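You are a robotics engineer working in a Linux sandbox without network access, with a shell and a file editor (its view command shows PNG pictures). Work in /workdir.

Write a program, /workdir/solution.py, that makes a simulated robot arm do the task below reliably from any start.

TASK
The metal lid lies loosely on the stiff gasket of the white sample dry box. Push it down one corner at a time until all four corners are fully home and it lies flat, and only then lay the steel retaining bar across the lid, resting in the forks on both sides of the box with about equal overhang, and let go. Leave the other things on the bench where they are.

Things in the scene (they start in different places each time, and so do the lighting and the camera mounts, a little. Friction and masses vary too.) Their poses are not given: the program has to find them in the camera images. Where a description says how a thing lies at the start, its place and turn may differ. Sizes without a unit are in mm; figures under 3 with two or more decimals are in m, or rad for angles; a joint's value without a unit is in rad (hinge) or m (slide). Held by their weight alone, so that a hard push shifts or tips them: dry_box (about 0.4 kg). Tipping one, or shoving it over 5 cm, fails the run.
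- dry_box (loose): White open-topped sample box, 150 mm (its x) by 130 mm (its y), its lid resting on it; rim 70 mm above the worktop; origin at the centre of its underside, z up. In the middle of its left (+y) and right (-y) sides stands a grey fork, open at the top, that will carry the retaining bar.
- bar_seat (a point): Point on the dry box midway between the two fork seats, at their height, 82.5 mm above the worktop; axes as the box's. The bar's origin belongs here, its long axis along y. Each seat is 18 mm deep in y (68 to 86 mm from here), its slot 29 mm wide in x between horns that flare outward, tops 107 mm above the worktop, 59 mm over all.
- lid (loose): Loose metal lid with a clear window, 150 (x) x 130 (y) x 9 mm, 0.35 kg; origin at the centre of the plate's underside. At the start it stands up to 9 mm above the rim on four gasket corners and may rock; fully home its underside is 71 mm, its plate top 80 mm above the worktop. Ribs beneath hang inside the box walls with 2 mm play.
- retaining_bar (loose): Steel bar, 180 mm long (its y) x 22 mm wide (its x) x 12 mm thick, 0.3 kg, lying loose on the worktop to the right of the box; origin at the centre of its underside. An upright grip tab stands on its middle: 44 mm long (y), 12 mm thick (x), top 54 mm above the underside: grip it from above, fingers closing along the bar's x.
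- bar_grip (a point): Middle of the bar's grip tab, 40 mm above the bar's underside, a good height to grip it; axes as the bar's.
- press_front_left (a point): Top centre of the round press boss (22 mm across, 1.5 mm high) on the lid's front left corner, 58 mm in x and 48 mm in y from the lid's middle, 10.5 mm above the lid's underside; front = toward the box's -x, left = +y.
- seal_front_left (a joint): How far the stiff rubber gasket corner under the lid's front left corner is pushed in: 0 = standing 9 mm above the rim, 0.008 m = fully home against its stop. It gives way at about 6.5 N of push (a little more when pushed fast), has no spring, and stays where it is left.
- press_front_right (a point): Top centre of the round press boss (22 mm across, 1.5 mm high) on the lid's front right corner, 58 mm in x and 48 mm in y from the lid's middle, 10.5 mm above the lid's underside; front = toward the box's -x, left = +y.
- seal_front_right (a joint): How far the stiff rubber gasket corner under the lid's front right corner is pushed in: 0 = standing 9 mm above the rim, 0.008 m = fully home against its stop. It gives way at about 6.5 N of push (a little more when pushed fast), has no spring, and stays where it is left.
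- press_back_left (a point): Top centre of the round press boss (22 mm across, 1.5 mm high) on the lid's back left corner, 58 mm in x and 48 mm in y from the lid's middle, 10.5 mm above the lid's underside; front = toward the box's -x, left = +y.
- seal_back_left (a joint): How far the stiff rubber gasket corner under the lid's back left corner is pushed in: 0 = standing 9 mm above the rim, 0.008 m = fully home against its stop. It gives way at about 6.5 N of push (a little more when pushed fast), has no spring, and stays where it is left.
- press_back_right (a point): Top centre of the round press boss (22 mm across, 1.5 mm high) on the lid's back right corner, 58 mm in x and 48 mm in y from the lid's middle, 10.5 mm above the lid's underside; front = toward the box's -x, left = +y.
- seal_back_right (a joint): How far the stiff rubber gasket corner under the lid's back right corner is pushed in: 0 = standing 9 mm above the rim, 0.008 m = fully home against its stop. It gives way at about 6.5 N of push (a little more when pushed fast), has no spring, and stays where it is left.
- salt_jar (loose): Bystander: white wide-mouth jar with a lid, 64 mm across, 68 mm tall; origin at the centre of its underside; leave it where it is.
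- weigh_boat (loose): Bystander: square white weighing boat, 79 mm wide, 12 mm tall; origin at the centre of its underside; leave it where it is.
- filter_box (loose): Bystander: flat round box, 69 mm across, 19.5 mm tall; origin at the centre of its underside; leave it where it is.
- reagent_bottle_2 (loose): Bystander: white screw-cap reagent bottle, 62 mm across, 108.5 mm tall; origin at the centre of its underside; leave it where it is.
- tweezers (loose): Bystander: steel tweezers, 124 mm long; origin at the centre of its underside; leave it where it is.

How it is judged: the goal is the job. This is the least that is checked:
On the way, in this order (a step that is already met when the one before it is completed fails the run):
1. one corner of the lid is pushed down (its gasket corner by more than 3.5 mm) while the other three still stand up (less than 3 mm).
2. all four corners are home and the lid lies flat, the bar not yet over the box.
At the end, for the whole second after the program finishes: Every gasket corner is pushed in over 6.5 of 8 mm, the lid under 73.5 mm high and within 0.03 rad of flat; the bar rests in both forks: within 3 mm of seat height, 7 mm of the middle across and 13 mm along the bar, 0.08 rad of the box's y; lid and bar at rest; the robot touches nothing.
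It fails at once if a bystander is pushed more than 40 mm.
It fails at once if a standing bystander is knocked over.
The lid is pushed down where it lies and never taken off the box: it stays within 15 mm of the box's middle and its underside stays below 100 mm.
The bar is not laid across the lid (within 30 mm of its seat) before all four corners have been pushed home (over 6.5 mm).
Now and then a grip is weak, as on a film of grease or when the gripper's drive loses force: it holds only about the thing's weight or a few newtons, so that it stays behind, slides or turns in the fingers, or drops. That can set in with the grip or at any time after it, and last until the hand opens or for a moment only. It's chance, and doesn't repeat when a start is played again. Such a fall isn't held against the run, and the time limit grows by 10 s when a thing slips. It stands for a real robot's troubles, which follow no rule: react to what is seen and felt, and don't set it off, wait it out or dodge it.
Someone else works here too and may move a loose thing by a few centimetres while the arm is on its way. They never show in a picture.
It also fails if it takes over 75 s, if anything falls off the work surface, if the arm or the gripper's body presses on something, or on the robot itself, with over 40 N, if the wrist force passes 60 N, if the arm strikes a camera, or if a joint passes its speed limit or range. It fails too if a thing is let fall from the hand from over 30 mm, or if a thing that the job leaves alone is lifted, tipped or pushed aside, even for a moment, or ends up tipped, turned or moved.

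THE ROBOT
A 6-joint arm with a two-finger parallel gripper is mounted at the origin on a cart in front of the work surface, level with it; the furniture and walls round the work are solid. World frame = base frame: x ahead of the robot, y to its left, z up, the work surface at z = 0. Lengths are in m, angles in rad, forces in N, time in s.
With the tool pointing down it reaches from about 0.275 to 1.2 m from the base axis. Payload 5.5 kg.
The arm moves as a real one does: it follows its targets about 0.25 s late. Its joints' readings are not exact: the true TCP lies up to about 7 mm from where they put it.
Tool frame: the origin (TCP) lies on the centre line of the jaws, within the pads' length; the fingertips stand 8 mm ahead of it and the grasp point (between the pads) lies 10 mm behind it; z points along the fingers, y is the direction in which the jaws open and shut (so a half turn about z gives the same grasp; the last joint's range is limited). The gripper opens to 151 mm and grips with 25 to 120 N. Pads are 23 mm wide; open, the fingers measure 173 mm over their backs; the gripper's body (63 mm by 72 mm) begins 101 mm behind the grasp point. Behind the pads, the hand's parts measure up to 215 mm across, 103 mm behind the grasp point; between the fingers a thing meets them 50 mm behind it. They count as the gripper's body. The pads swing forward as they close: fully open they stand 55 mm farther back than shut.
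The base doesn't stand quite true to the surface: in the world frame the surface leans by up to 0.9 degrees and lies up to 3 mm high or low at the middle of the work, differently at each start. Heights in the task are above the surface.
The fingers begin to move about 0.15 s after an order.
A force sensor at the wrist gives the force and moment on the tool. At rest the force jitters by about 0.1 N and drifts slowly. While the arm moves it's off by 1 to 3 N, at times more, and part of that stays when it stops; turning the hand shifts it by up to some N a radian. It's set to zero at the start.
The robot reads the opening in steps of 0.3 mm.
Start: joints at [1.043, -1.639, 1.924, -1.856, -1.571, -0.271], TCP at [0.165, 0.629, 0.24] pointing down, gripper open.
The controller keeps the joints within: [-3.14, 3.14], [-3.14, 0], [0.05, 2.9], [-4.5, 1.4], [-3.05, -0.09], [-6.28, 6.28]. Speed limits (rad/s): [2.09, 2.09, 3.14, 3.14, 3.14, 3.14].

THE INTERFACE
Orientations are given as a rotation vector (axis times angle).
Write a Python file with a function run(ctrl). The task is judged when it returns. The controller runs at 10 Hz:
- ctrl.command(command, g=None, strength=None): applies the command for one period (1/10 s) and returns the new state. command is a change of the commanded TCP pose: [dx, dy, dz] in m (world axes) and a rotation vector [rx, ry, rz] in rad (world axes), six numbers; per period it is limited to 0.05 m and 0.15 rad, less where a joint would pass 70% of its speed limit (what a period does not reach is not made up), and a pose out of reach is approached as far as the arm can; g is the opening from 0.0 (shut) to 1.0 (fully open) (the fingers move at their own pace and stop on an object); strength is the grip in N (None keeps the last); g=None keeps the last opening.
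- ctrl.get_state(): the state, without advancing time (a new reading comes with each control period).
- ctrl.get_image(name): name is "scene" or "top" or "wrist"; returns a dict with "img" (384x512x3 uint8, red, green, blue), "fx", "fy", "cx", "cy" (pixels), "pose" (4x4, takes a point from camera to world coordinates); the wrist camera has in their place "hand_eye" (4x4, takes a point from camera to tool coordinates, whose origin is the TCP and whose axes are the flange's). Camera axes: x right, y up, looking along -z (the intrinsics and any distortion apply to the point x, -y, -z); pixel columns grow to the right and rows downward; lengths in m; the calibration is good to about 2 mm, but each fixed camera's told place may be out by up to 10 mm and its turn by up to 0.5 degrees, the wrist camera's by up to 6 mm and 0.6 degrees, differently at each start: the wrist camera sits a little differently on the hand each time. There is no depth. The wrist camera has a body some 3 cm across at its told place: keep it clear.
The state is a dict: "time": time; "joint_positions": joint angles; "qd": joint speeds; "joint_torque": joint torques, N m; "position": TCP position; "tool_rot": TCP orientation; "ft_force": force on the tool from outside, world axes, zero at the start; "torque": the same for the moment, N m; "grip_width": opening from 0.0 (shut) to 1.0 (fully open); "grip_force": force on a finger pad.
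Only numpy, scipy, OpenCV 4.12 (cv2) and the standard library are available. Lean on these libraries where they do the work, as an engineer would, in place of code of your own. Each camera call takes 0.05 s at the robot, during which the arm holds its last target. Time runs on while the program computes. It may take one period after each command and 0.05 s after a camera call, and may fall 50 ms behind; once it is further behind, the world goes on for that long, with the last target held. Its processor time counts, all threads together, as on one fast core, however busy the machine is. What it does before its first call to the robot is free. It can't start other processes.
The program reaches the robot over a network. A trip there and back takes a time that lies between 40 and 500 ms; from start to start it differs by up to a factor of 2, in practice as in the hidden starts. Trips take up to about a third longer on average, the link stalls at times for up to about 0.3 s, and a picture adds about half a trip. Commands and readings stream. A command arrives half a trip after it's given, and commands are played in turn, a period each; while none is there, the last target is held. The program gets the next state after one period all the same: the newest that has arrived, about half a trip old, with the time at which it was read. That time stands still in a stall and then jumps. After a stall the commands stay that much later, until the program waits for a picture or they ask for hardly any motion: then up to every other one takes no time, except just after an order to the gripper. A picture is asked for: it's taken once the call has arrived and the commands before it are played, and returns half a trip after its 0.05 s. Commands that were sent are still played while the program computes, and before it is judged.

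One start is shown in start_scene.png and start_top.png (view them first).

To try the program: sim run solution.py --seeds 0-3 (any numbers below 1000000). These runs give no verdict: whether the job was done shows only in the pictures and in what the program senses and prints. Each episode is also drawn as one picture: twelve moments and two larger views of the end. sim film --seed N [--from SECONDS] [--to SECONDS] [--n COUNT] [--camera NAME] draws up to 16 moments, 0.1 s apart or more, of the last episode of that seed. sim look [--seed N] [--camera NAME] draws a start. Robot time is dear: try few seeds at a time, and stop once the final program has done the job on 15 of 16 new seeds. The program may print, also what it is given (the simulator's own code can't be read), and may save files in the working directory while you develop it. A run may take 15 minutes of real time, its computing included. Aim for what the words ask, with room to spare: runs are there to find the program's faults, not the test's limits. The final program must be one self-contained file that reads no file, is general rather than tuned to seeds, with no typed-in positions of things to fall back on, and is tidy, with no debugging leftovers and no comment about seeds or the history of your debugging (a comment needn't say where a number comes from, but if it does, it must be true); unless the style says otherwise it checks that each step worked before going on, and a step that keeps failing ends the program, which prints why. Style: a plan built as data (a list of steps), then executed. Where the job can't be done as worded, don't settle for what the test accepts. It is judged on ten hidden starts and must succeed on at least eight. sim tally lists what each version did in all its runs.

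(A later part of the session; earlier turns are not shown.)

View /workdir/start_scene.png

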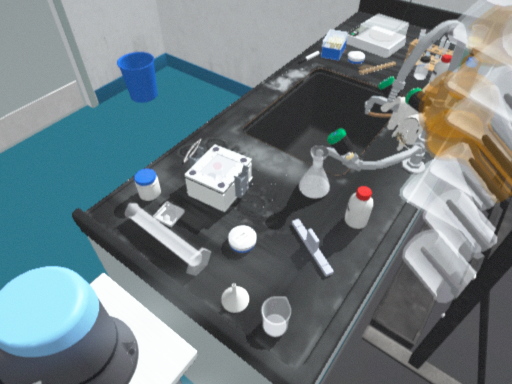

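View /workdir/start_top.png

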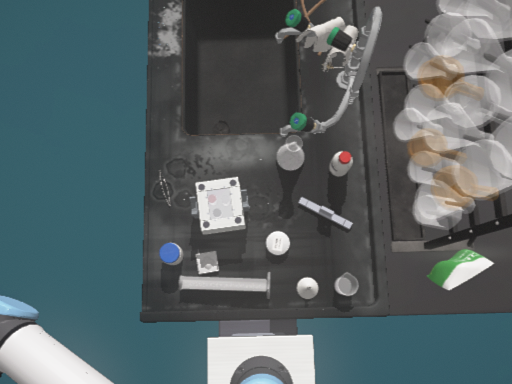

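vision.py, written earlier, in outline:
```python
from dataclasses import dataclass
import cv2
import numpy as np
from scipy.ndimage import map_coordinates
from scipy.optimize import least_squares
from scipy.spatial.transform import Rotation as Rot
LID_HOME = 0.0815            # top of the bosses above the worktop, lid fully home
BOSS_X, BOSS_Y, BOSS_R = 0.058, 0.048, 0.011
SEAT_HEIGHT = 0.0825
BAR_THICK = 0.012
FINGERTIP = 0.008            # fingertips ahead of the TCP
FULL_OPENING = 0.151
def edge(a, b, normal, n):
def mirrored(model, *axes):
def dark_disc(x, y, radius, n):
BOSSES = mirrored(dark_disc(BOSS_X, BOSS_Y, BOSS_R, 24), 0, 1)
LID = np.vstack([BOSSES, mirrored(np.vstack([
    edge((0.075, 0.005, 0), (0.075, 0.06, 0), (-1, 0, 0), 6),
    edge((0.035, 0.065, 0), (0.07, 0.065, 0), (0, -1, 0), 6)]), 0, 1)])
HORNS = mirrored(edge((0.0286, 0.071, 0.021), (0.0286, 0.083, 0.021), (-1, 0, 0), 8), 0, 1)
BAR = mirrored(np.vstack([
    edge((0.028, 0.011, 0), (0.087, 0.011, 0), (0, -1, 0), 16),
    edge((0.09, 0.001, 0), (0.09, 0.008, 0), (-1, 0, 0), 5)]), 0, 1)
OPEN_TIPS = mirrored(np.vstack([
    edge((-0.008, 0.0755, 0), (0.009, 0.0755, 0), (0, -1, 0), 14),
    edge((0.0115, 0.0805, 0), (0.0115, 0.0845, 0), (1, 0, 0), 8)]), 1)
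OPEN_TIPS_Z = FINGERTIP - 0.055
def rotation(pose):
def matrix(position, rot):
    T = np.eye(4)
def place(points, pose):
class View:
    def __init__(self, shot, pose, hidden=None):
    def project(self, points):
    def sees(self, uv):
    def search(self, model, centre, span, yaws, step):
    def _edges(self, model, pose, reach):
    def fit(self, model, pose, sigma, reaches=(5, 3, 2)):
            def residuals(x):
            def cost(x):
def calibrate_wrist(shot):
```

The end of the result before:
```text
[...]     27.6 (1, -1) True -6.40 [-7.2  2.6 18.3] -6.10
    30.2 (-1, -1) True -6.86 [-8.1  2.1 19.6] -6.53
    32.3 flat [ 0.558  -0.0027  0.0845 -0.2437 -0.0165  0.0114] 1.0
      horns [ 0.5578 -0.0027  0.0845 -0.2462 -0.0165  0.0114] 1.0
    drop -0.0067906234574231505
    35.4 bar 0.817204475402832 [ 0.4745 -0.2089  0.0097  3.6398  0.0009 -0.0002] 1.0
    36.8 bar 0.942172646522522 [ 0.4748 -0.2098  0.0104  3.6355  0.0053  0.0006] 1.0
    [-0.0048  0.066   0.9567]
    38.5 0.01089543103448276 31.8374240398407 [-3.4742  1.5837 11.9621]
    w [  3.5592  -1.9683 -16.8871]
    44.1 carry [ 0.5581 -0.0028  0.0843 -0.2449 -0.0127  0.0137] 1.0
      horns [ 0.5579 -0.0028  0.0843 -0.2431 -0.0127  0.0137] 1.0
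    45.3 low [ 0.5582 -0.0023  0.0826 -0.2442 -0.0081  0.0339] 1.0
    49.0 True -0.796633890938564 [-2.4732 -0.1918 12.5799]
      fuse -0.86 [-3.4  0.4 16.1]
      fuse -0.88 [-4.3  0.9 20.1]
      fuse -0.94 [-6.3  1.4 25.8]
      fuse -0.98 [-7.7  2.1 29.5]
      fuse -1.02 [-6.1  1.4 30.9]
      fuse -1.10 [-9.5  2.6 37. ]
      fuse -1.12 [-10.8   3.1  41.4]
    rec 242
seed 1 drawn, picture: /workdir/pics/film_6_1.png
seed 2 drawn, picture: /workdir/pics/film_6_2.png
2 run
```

```bash
cd /workdir; cat > show.py <<'E'
import sys,pickle,cv2,numpy as np
out=[]
for a in sys.argv[1:]:
    k,r=a.split(':',1); I,log=pickle.load(open(f'd/r{k}.pkl','rb'))
    for c in eval('I[%s]'%r):
        im=c['img'][...,::-1].copy(); cv2.putText(im,'%s %.1f'%(k,c['state']['time']),(5,20),0,.6,(0,255,255)); out.append(im)
while len(out)%4: out.append(out[0]*0)
cv2.imwrite('m.png',np.vstack([np.hstack(out[i:i+4]) for i in range(0,len(out),4)]))
E
python3 show.py 928:-8: 242:-8:
python3 -c "
import pickle,numpy as np
np.set_printoptions(precision=2,suppress=True,linewidth=200)
I,log=pickle.load(open('d/r928.pkl','rb')); z=I[0]['state']['position'][2]
for c,g,s in log:
    z+=c[2]
    if 20.7<s['time']<24 or 37.2<s['time']<41.5 or 45.5<s['time']<48.7: print('%.2f %.2f %.2f'%(s['time'],z*1e3,s['position'][2]*1e3),s['ft_force'],s['torque'],'%.1f %.1f'%(s['grip_width']*151,s['grip_force']))
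"
```

View /workdir/m.png

View /workdir/pics/film_6_1.png

```text
20.73 91.94 93.37 [-5.23 -0.6  15.63] [-0.17  2.27  0.04] 0.0 7.7
20.83 91.85 93.32 [-6.2  -0.63 18.89] [-0.08  2.63  0.04] 0.0 9.3
20.93 95.88 93.28 [-6.72 -0.37 20.87] [-0.03  2.88  0.05] 0.0 10.4
21.03 104.74 93.35 [-4.31 -0.92 14.91] [-0.32  1.88  0.05] 0.0 7.5
21.13 113.60 94.08 [-0.11  0.26 -1.14] [-0.    0.02  0.  ] 0.0 0.0
21.23 117.62 97.89 [-0.41 -0.   -1.12] [-0.03 -0.01  0.  ] -0.0 0.0
21.33 117.62 104.09 [ 0.41  0.55 -0.03] [-0.02 -0.01 -0.  ] 0.0 0.0
21.44 117.62 110.34 [ 0.45 -0.59  0.42] [-0.09 -0.03 -0.01] -0.0 0.0
21.53 117.62 113.75 [ 0.02 -0.19  0.7 ] [-0.16 -0.05 -0.01] 0.0 0.0
21.63 117.62 115.76 [ 0.85 -1.22 -0.02] [-0.18 -0.04 -0.  ] -0.0 0.0
21.74 117.62 116.80 [ 0.37 -1.4   0.84] [-0.15 -0.05 -0.  ] -0.0 0.0
21.84 117.62 117.24 [ 0.83 -0.41  1.01] [-0.05 -0.03 -0.  ] 0.0 0.0
21.93 117.62 117.45 [ 0.87  0.73 -0.55] [0.02 0.   0.  ] 0.0 0.0
22.03 114.52 117.54 [ 0.21  1.19 -0.59] [ 0.11  0.02 -0.01] -0.0 0.0
22.13 107.71 117.43 [ 0.49  1.43 -0.49] [ 0.14  0.03 -0.01] 0.0 0.0
22.23 100.89 116.27 [0.87 0.82 0.6 ] [ 0.09  0.02 -0.01] 0.0 0.0
22.34 97.79 112.63 [-0.12  0.44  0.87] [ 0.04 -0.   -0.  ] 0.0 0.0
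22.43 96.88 108.18 [0.49 0.28 0.12] [ 0.01 -0.    0.01] -0.0 0.0
22.53 95.20 103.62 [0.14 0.42 0.04] [-0. -0. -0.] 0.0 0.0
22.63 94.29 100.35 [-0.18  0.13  0.38] [-0.   -0.01  0.  ] 0.0 0.0
22.73 94.29 98.02 [0.39 0.01 0.  ] [-0.01 -0.02 -0.01] 0.0 0.0
22.84 94.29 96.20 [0.51 0.61 0.25] [-0.01 -0.01 -0.  ] -0.0 0.0
22.94 94.29 95.23 [0.58 0.83 0.5 ] [-0.01 -0.01 -0.01] -0.0 0.0
23.03 93.71 94.75 [0.32 0.74 0.23] [-0.02 -0.   -0.  ] 0.0 0.0
23.13 93.23 94.48 [0.15 0.73 0.34] [-0.   -0.   -0.01] -0.0 0.0
23.23 92.97 94.19 [0.59 0.63 0.39] [-0.01 -0.02 -0.  ] 0.0 0.0
23.33 92.68 93.78 [0.08 0.71 0.76] [-0.01  0.   -0.  ] 0.0 0.1
23.43 92.26 93.66 [-4.    1.3  10.09] [ 0.24  1.78 -0.01] 0.0 4.8
23.53 92.15 93.62 [-4.91  1.53 13.99] [ 0.38  2.18 -0.01] 0.0 6.8
23.64 92.10 93.53 [-6.15  1.83 18.28] [ 0.47  2.63 -0.02] 0.0 9.0
23.73 96.09 93.47 [-6.58  1.98 20.6 ] [ 0.54  2.87 -0.02] 0.0 10.2
23.83 104.86 93.53 [-4.11  1.43 15.3 ] [ 0.4   1.95 -0.03] 0.0 7.5
23.94 113.63 94.44 [ 0.64  0.69 -0.77] [-0.02  0.02 -0.01] 0.0 0.0
37.33 77.46 82.74 [ 0.14  0.93 -0.02] [-0.03 -0.01 -0.01] 26.0 0.0
37.43 72.70 82.17 [0.4  0.97 0.69] [-0.03 -0.01 -0.02] 26.0 0.0
37.54 70.37 80.03 [0.52 0.99 0.15] [-0.03 -0.01 -0.01] 26.0 0.0
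37.63 64.37 77.20 [0.54 1.34 0.33] [-0.02 -0.01 -0.01] 26.0 0.0
37.73 56.17 73.89 [ 0.38  1.4  -0.05] [-0.02 -0.   -0.02] 26.0 0.0
37.84 47.23 69.34 [0.02 0.37 1.01] [-0.02  0.01 -0.01] 26.0 0.0
37.93 39.03 64.13 [-0.64  0.91  0.73] [-0.04  0.   -0.01] 26.0 0.0
38.04 33.03 56.43 [-0.55  1.21 -0.23] [-0.02 -0.01 -0.01] 26.0 0.0
38.13 30.70 49.40 [0.12 0.59 0.52] [-0.03 -0.   -0.01] 26.0 0.0
38.23 30.70 42.30 [ 1.21  0.76 -0.73] [-0.02 -0.01 -0.02] 26.0 0.0
38.33 30.70 36.96 [0.35 0.24 0.23] [-0.04 -0.01 -0.01] 26.0 0.0
38.43 30.70 33.81 [0.17 0.91 0.16] [-0.02 -0.01  0.  ] 26.0 0.0
38.53 30.70 32.18 [0.49 0.73 0.11] [-0.02  0.   -0.01] 26.0 0.0
38.64 30.70 31.34 [0.38 0.91 0.02] [-0.03 -0.01 -0.02] 26.0 0.0
38.73 30.70 31.03 [0.36 0.89 0.32] [-0.02 -0.   -0.01] 18.4 0.0
38.83 30.70 31.05 [-0.13  1.49  3.51] [ 0.16  0.28 -0.02] 10.9 30.5
38.93 30.70 31.04 [-1.35  2.09  6.62] [ 0.38  0.62 -0.02] 10.9 31.0
39.04 30.70 31.05 [-1.2   2.09  6.94] [ 0.38  0.63 -0.02] 10.9 31.0
39.13 30.70 31.04 [-1.46  1.99  7.  ] [ 0.39  0.65 -0.03] 10.9 31.1
39.24 30.70 31.05 [-1.5   2.09  7.21] [ 0.39  0.68 -0.03] 10.9 31.1
39.34 30.70 31.05 [-1.42  2.11  7.2 ] [ 0.4   0.69 -0.02] 10.9 31.1
39.62 36.77 31.04 [-1.43  1.96  7.29] [ 0.41  0.7  -0.03] 10.9 31.1
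39.71 53.04 31.18 [ 0.19  0.64 -2.73] [-0.12 -0.03 -0.02] 10.9 29.5
39.81 76.59 33.00 [ 0.24  1.48 -4.23] [-0.02  0.01 -0.02] 10.9 29.6
39.85 104.51 35.21 [-0.99  0.82 -4.49] [-0.03  0.01 -0.01] 10.9 29.6
40.01 133.89 53.58 [-0.5   0.27 -6.31] [-0.03 -0.   -0.01] 10.9 29.6
40.10 161.81 71.39 [-1.52  1.02 -5.34] [-0.03  0.   -0.02] 10.9 29.6
40.21 185.36 97.25 [-0.98  2.53 -4.7 ] [-0.03 -0.01 -0.  ] 10.9 29.6
40.32 201.63 125.65 [ 0.91  1.08 -2.71] [-0.04 -0.01 -0.01] 10.9 29.6
40.42 207.70 151.17 [ 1.55  0.69 -1.48] [-0.04 -0.02 -0.02] 10.9 29.6
40.51 207.70 171.56 [ 0.39  1.25 -3.05] [-0.04 -0.01 -0.01] 10.9 29.6
40.61 207.70 188.03 [ 0.32  0.39 -2.36] [-0.03 -0.   -0.02] 10.9 29.6
40.70 207.70 197.17 [-0.31  0.28 -2.95] [-0.03 -0.   -0.01] 10.9 29.6
40.80 207.70 202.44 [ 0.28  1.22 -2.85] [-0.03 -0.   -0.02] 10.9 29.6
40.91 207.70 205.18 [ 0.29  1.08 -2.59] [-0.03  0.01 -0.02] 10.9 29.6
41.02 207.70 206.42 [ 0.3   1.02 -3.06] [-0.03 -0.   -0.01] 10.9 29.6
41.12 207.70 206.91 [ 0.59  0.85 -3.01] [-0.03 -0.   -0.01] 10.9 29.6
41.21 207.70 207.15 [ 0.37  0.54 -3.23] [-0.03  0.01 -0.01] 10.9 29.6
45.56 120.09 132.62 [ 0.58 -0.13 -2.82] [-0.03 -0.   -0.01] 10.9 29.6
45.65 119.09 128.41 [ 0.25 -0.03 -3.55] [-0.03 -0.   -0.  ] 10.9 29.6
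45.75 119.09 124.58 [ 0.2  -0.76 -3.17] [-0.02 -0.   -0.01] 10.9 29.6
45.85 119.09 121.86 [-0.07  0.07 -3.39] [-0.02  0.   -0.  ] 10.9 29.6
45.96 119.09 120.22 [ 0.07  0.38 -3.13] [-0.01 -0.    0.  ] 10.9 29.6
46.05 119.09 119.47 [-0.17  0.41 -3.09] [-0.02 -0.    0.  ] 10.9 29.6
46.15 118.59 119.11 [-0.14  0.54 -3.36] [-0.02 -0.01  0.  ] 10.9 29.6
46.25 118.23 118.89 [-0.33  0.24 -3.09] [-0.02 -0.01  0.01] 10.9 29.6
46.35 118.00 118.64 [-0.11  0.27 -3.11] [-0.03  0.    0.01] 10.9 29.6
46.45 117.75 118.33 [-0.53  0.25 -2.96] [-0.02 -0.01  0.  ] 10.9 29.6
46.55 117.44 118.03 [-0.23  0.18 -2.91] [-0.02 -0.01  0.  ] 10.9 29.6
46.66 117.14 117.75 [-0.39  0.2  -3.15] [-0.02 -0.01  0.  ] 10.9 29.6
46.75 116.86 117.50 [-0.07 -0.11 -2.98] [-0.02 -0.   -0.  ] 10.9 29.6
46.85 116.61 117.20 [ 0.03  0.24 -3.12] [-0.03 -0.01  0.01] 10.9 29.6
46.95 116.31 116.93 [-0.06  0.52 -3.16] [-0.02 -0.01  0.  ] 10.9 29.6
47.05 116.04 116.63 [ 0.06  0.22 -3.09] [-0.02 -0.   -0.  ] 10.9 29.6
47.15 115.74 116.37 [ 0.1   0.26 -3.2 ] [-0.02 -0.01  0.  ] 10.9 29.6
47.25 115.48 116.06 [-0.02  0.42 -3.  ] [-0.02  0.    0.01] 10.9 29.6
47.36 115.18 115.75 [-0.1   0.15 -3.06] [-0.03 -0.    0.01] 10.9 29.6
47.45 114.87 115.50 [-0.12  0.06 -2.92] [-0.02  0.    0.  ] 10.9 29.6
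47.55 114.61 115.23 [ 0.18  0.04 -3.02] [-0.02 -0.01  0.  ] 10.9 29.6
47.65 114.34 114.95 [ 0.11 -0.01 -2.95] [-0.03 -0.01 -0.  ] 10.9 29.6
47.75 114.06 114.64 [ 0.24  0.09 -2.91] [-0.01  0.   -0.  ] 10.9 29.6
47.86 113.75 114.33 [ 0.28  0.21 -2.85] [-0.02 -0.01 -0.  ] 10.9 29.6
47.95 113.45 114.10 [ 0.37  0.29 -2.99] [-0.02 -0.02 -0.01] 10.9 29.6
48.05 113.21 113.85 [ 0.47  0.22 -1.77] [-0.03  0.03 -0.01] 10.9 29.7
48.15 112.96 113.62 [ 0.28  0.52 -0.87] [-0.02  0.07 -0.02] 10.9 29.9
48.25 112.73 113.43 [-0.01  0.74  0.21] [-0.01  0.13 -0.03] 10.9 30.1
48.35 112.54 113.31 [-0.54  0.95  2.93] [ 0.01  0.42 -0.03] 10.9 30.6
48.45 112.43 113.24 [-1.27  0.92  5.86] [-0.02  0.72 -0.02] 10.9 31.1
48.56 112.35 113.23 [-1.71  0.94  8.4 ] [-0.04  0.99 -0.03] 10.9 31.5
48.66 112.05 113.21 [-2.48  1.08 10.07] [-0.05  1.18 -0.03] 10.9 31.7
```

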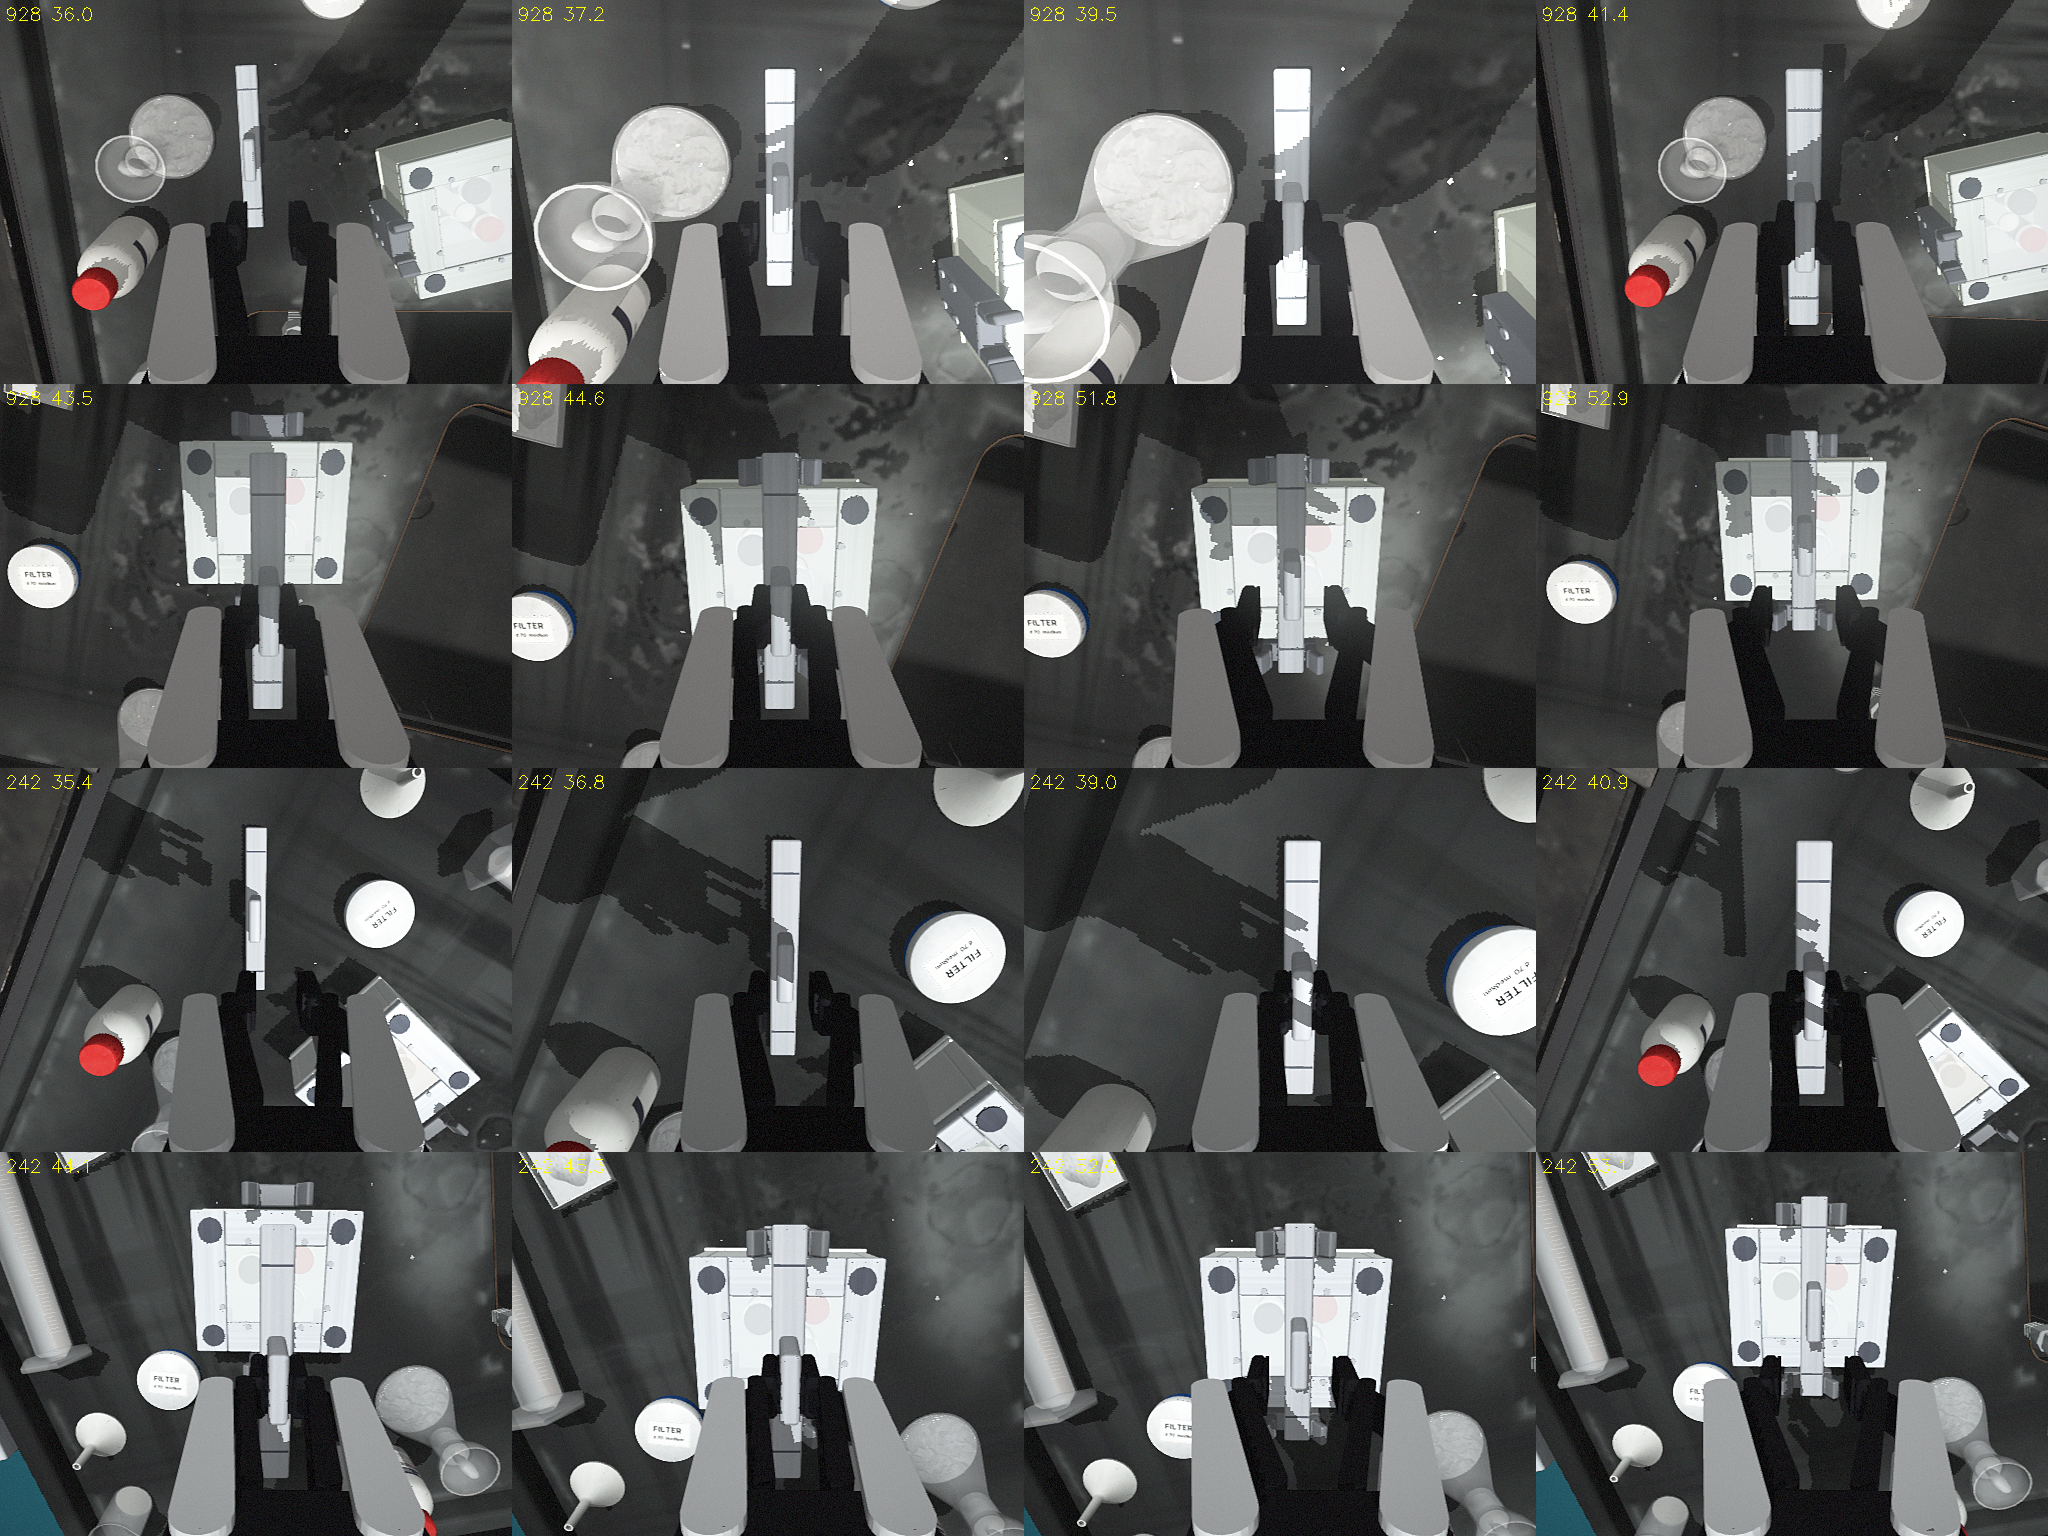

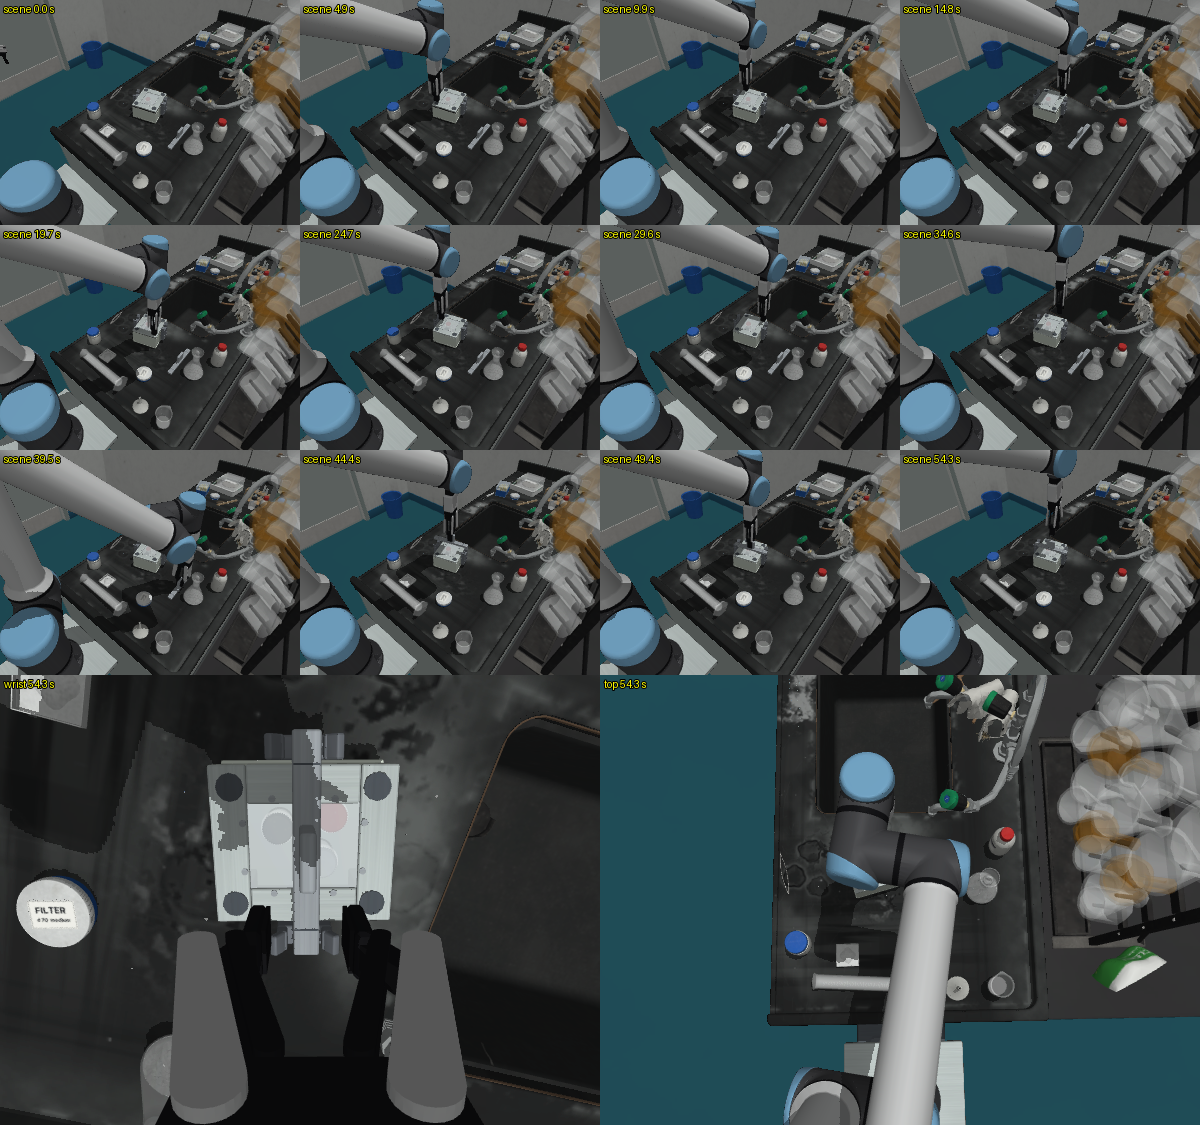

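```bash
cd /workdir; cat > plot.py <<'E'
import sys,pickle,numpy as np,cv2
im=np.full((420*len(sys.argv[1:]),1800,3),255,'u1')
for r,k in enumerate(sys.argv[1:]):
    I,log=pickle.load(open(f'd/r{k}.pkl','rb'))
    z=np.array([s['position'][2] for c,g,s in log])*1e3; f=np.array([s['ft_force'][2] for c,g,s in log])
    on=np.flatnonzero(f>3.5); segs=np.split(on,np.flatnonzero(np.diff(on)>3)+1); segs=[s for s in segs if f[s].max()>15][:8]
    for j,s in enumerate(segs):
        s=np.arange(s[0]-2,s[np.argmax(f[s])]+1); zz=z[s[-1]]
        P=np.c_[j*225+210-(z[s]-zz)*22,r*420+390-f[s]*14].astype(np.int32)
        for m in range(9): cv2.line(im,(j*225+210-m*22,r*420+30),(j*225+210-m*22,r*420+390),(225,225,225))
        for m in range(6): cv2.line(im,(j*225+20,r*420+390-m*70),(j*225+215,r*420+390-m*70),(225,225,225))
        cv2.polylines(im,[P],False,(200,0,0)); [cv2.circle(im,tuple(p),2,(0,0,255)) for p in P]; cv2.putText(im,'%.2f'%zz,(j*225+60,r*420+20),0,.6,(0,0,0))
cv2.imwrite('m.png',im)
E
python3 plot.py 928 242
cat > t3.py <<'E'
from vision import *
import pickle
for k in('928','242'):
    I,log=pickle.load(open(f'd/r{k}.pkl','rb')); H,_=calibrate_wrist(I[1]); c=I[-5]
    v=View(c,H); X=np.arange(-.1,.1,.0001)
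    uv=v.project(np.c_[X,0*X+.002,0*X+.0165]); p=map_coordinates(v.log,[uv[:,1],uv[:,0]],order=1)
    for lo,hi in((-.075,-.055),(.055,.075)):
        m=(X>lo)&(X<hi); print('mark',X[m][p[m].argmin()],p[m].min()-np.median(p[m]))
    d=np.gradient(p); print('ends',X[X<-.08][d[X<-.08].argmax()],X[X>.08][d[X>.08].argmin()])
E
python3 t3.py
```

View /workdir/m.png

```text
mark -0.06589999999999903 -0.4827056
mark 0.06610000000000474 -0.5126338
ends -0.0891999999999997 0.09010000000000543
mark -0.06649999999999905 -0.6058135
mark 0.06620000000000476 -0.5514641
ends -0.0891999999999997 0.08990000000000545
```

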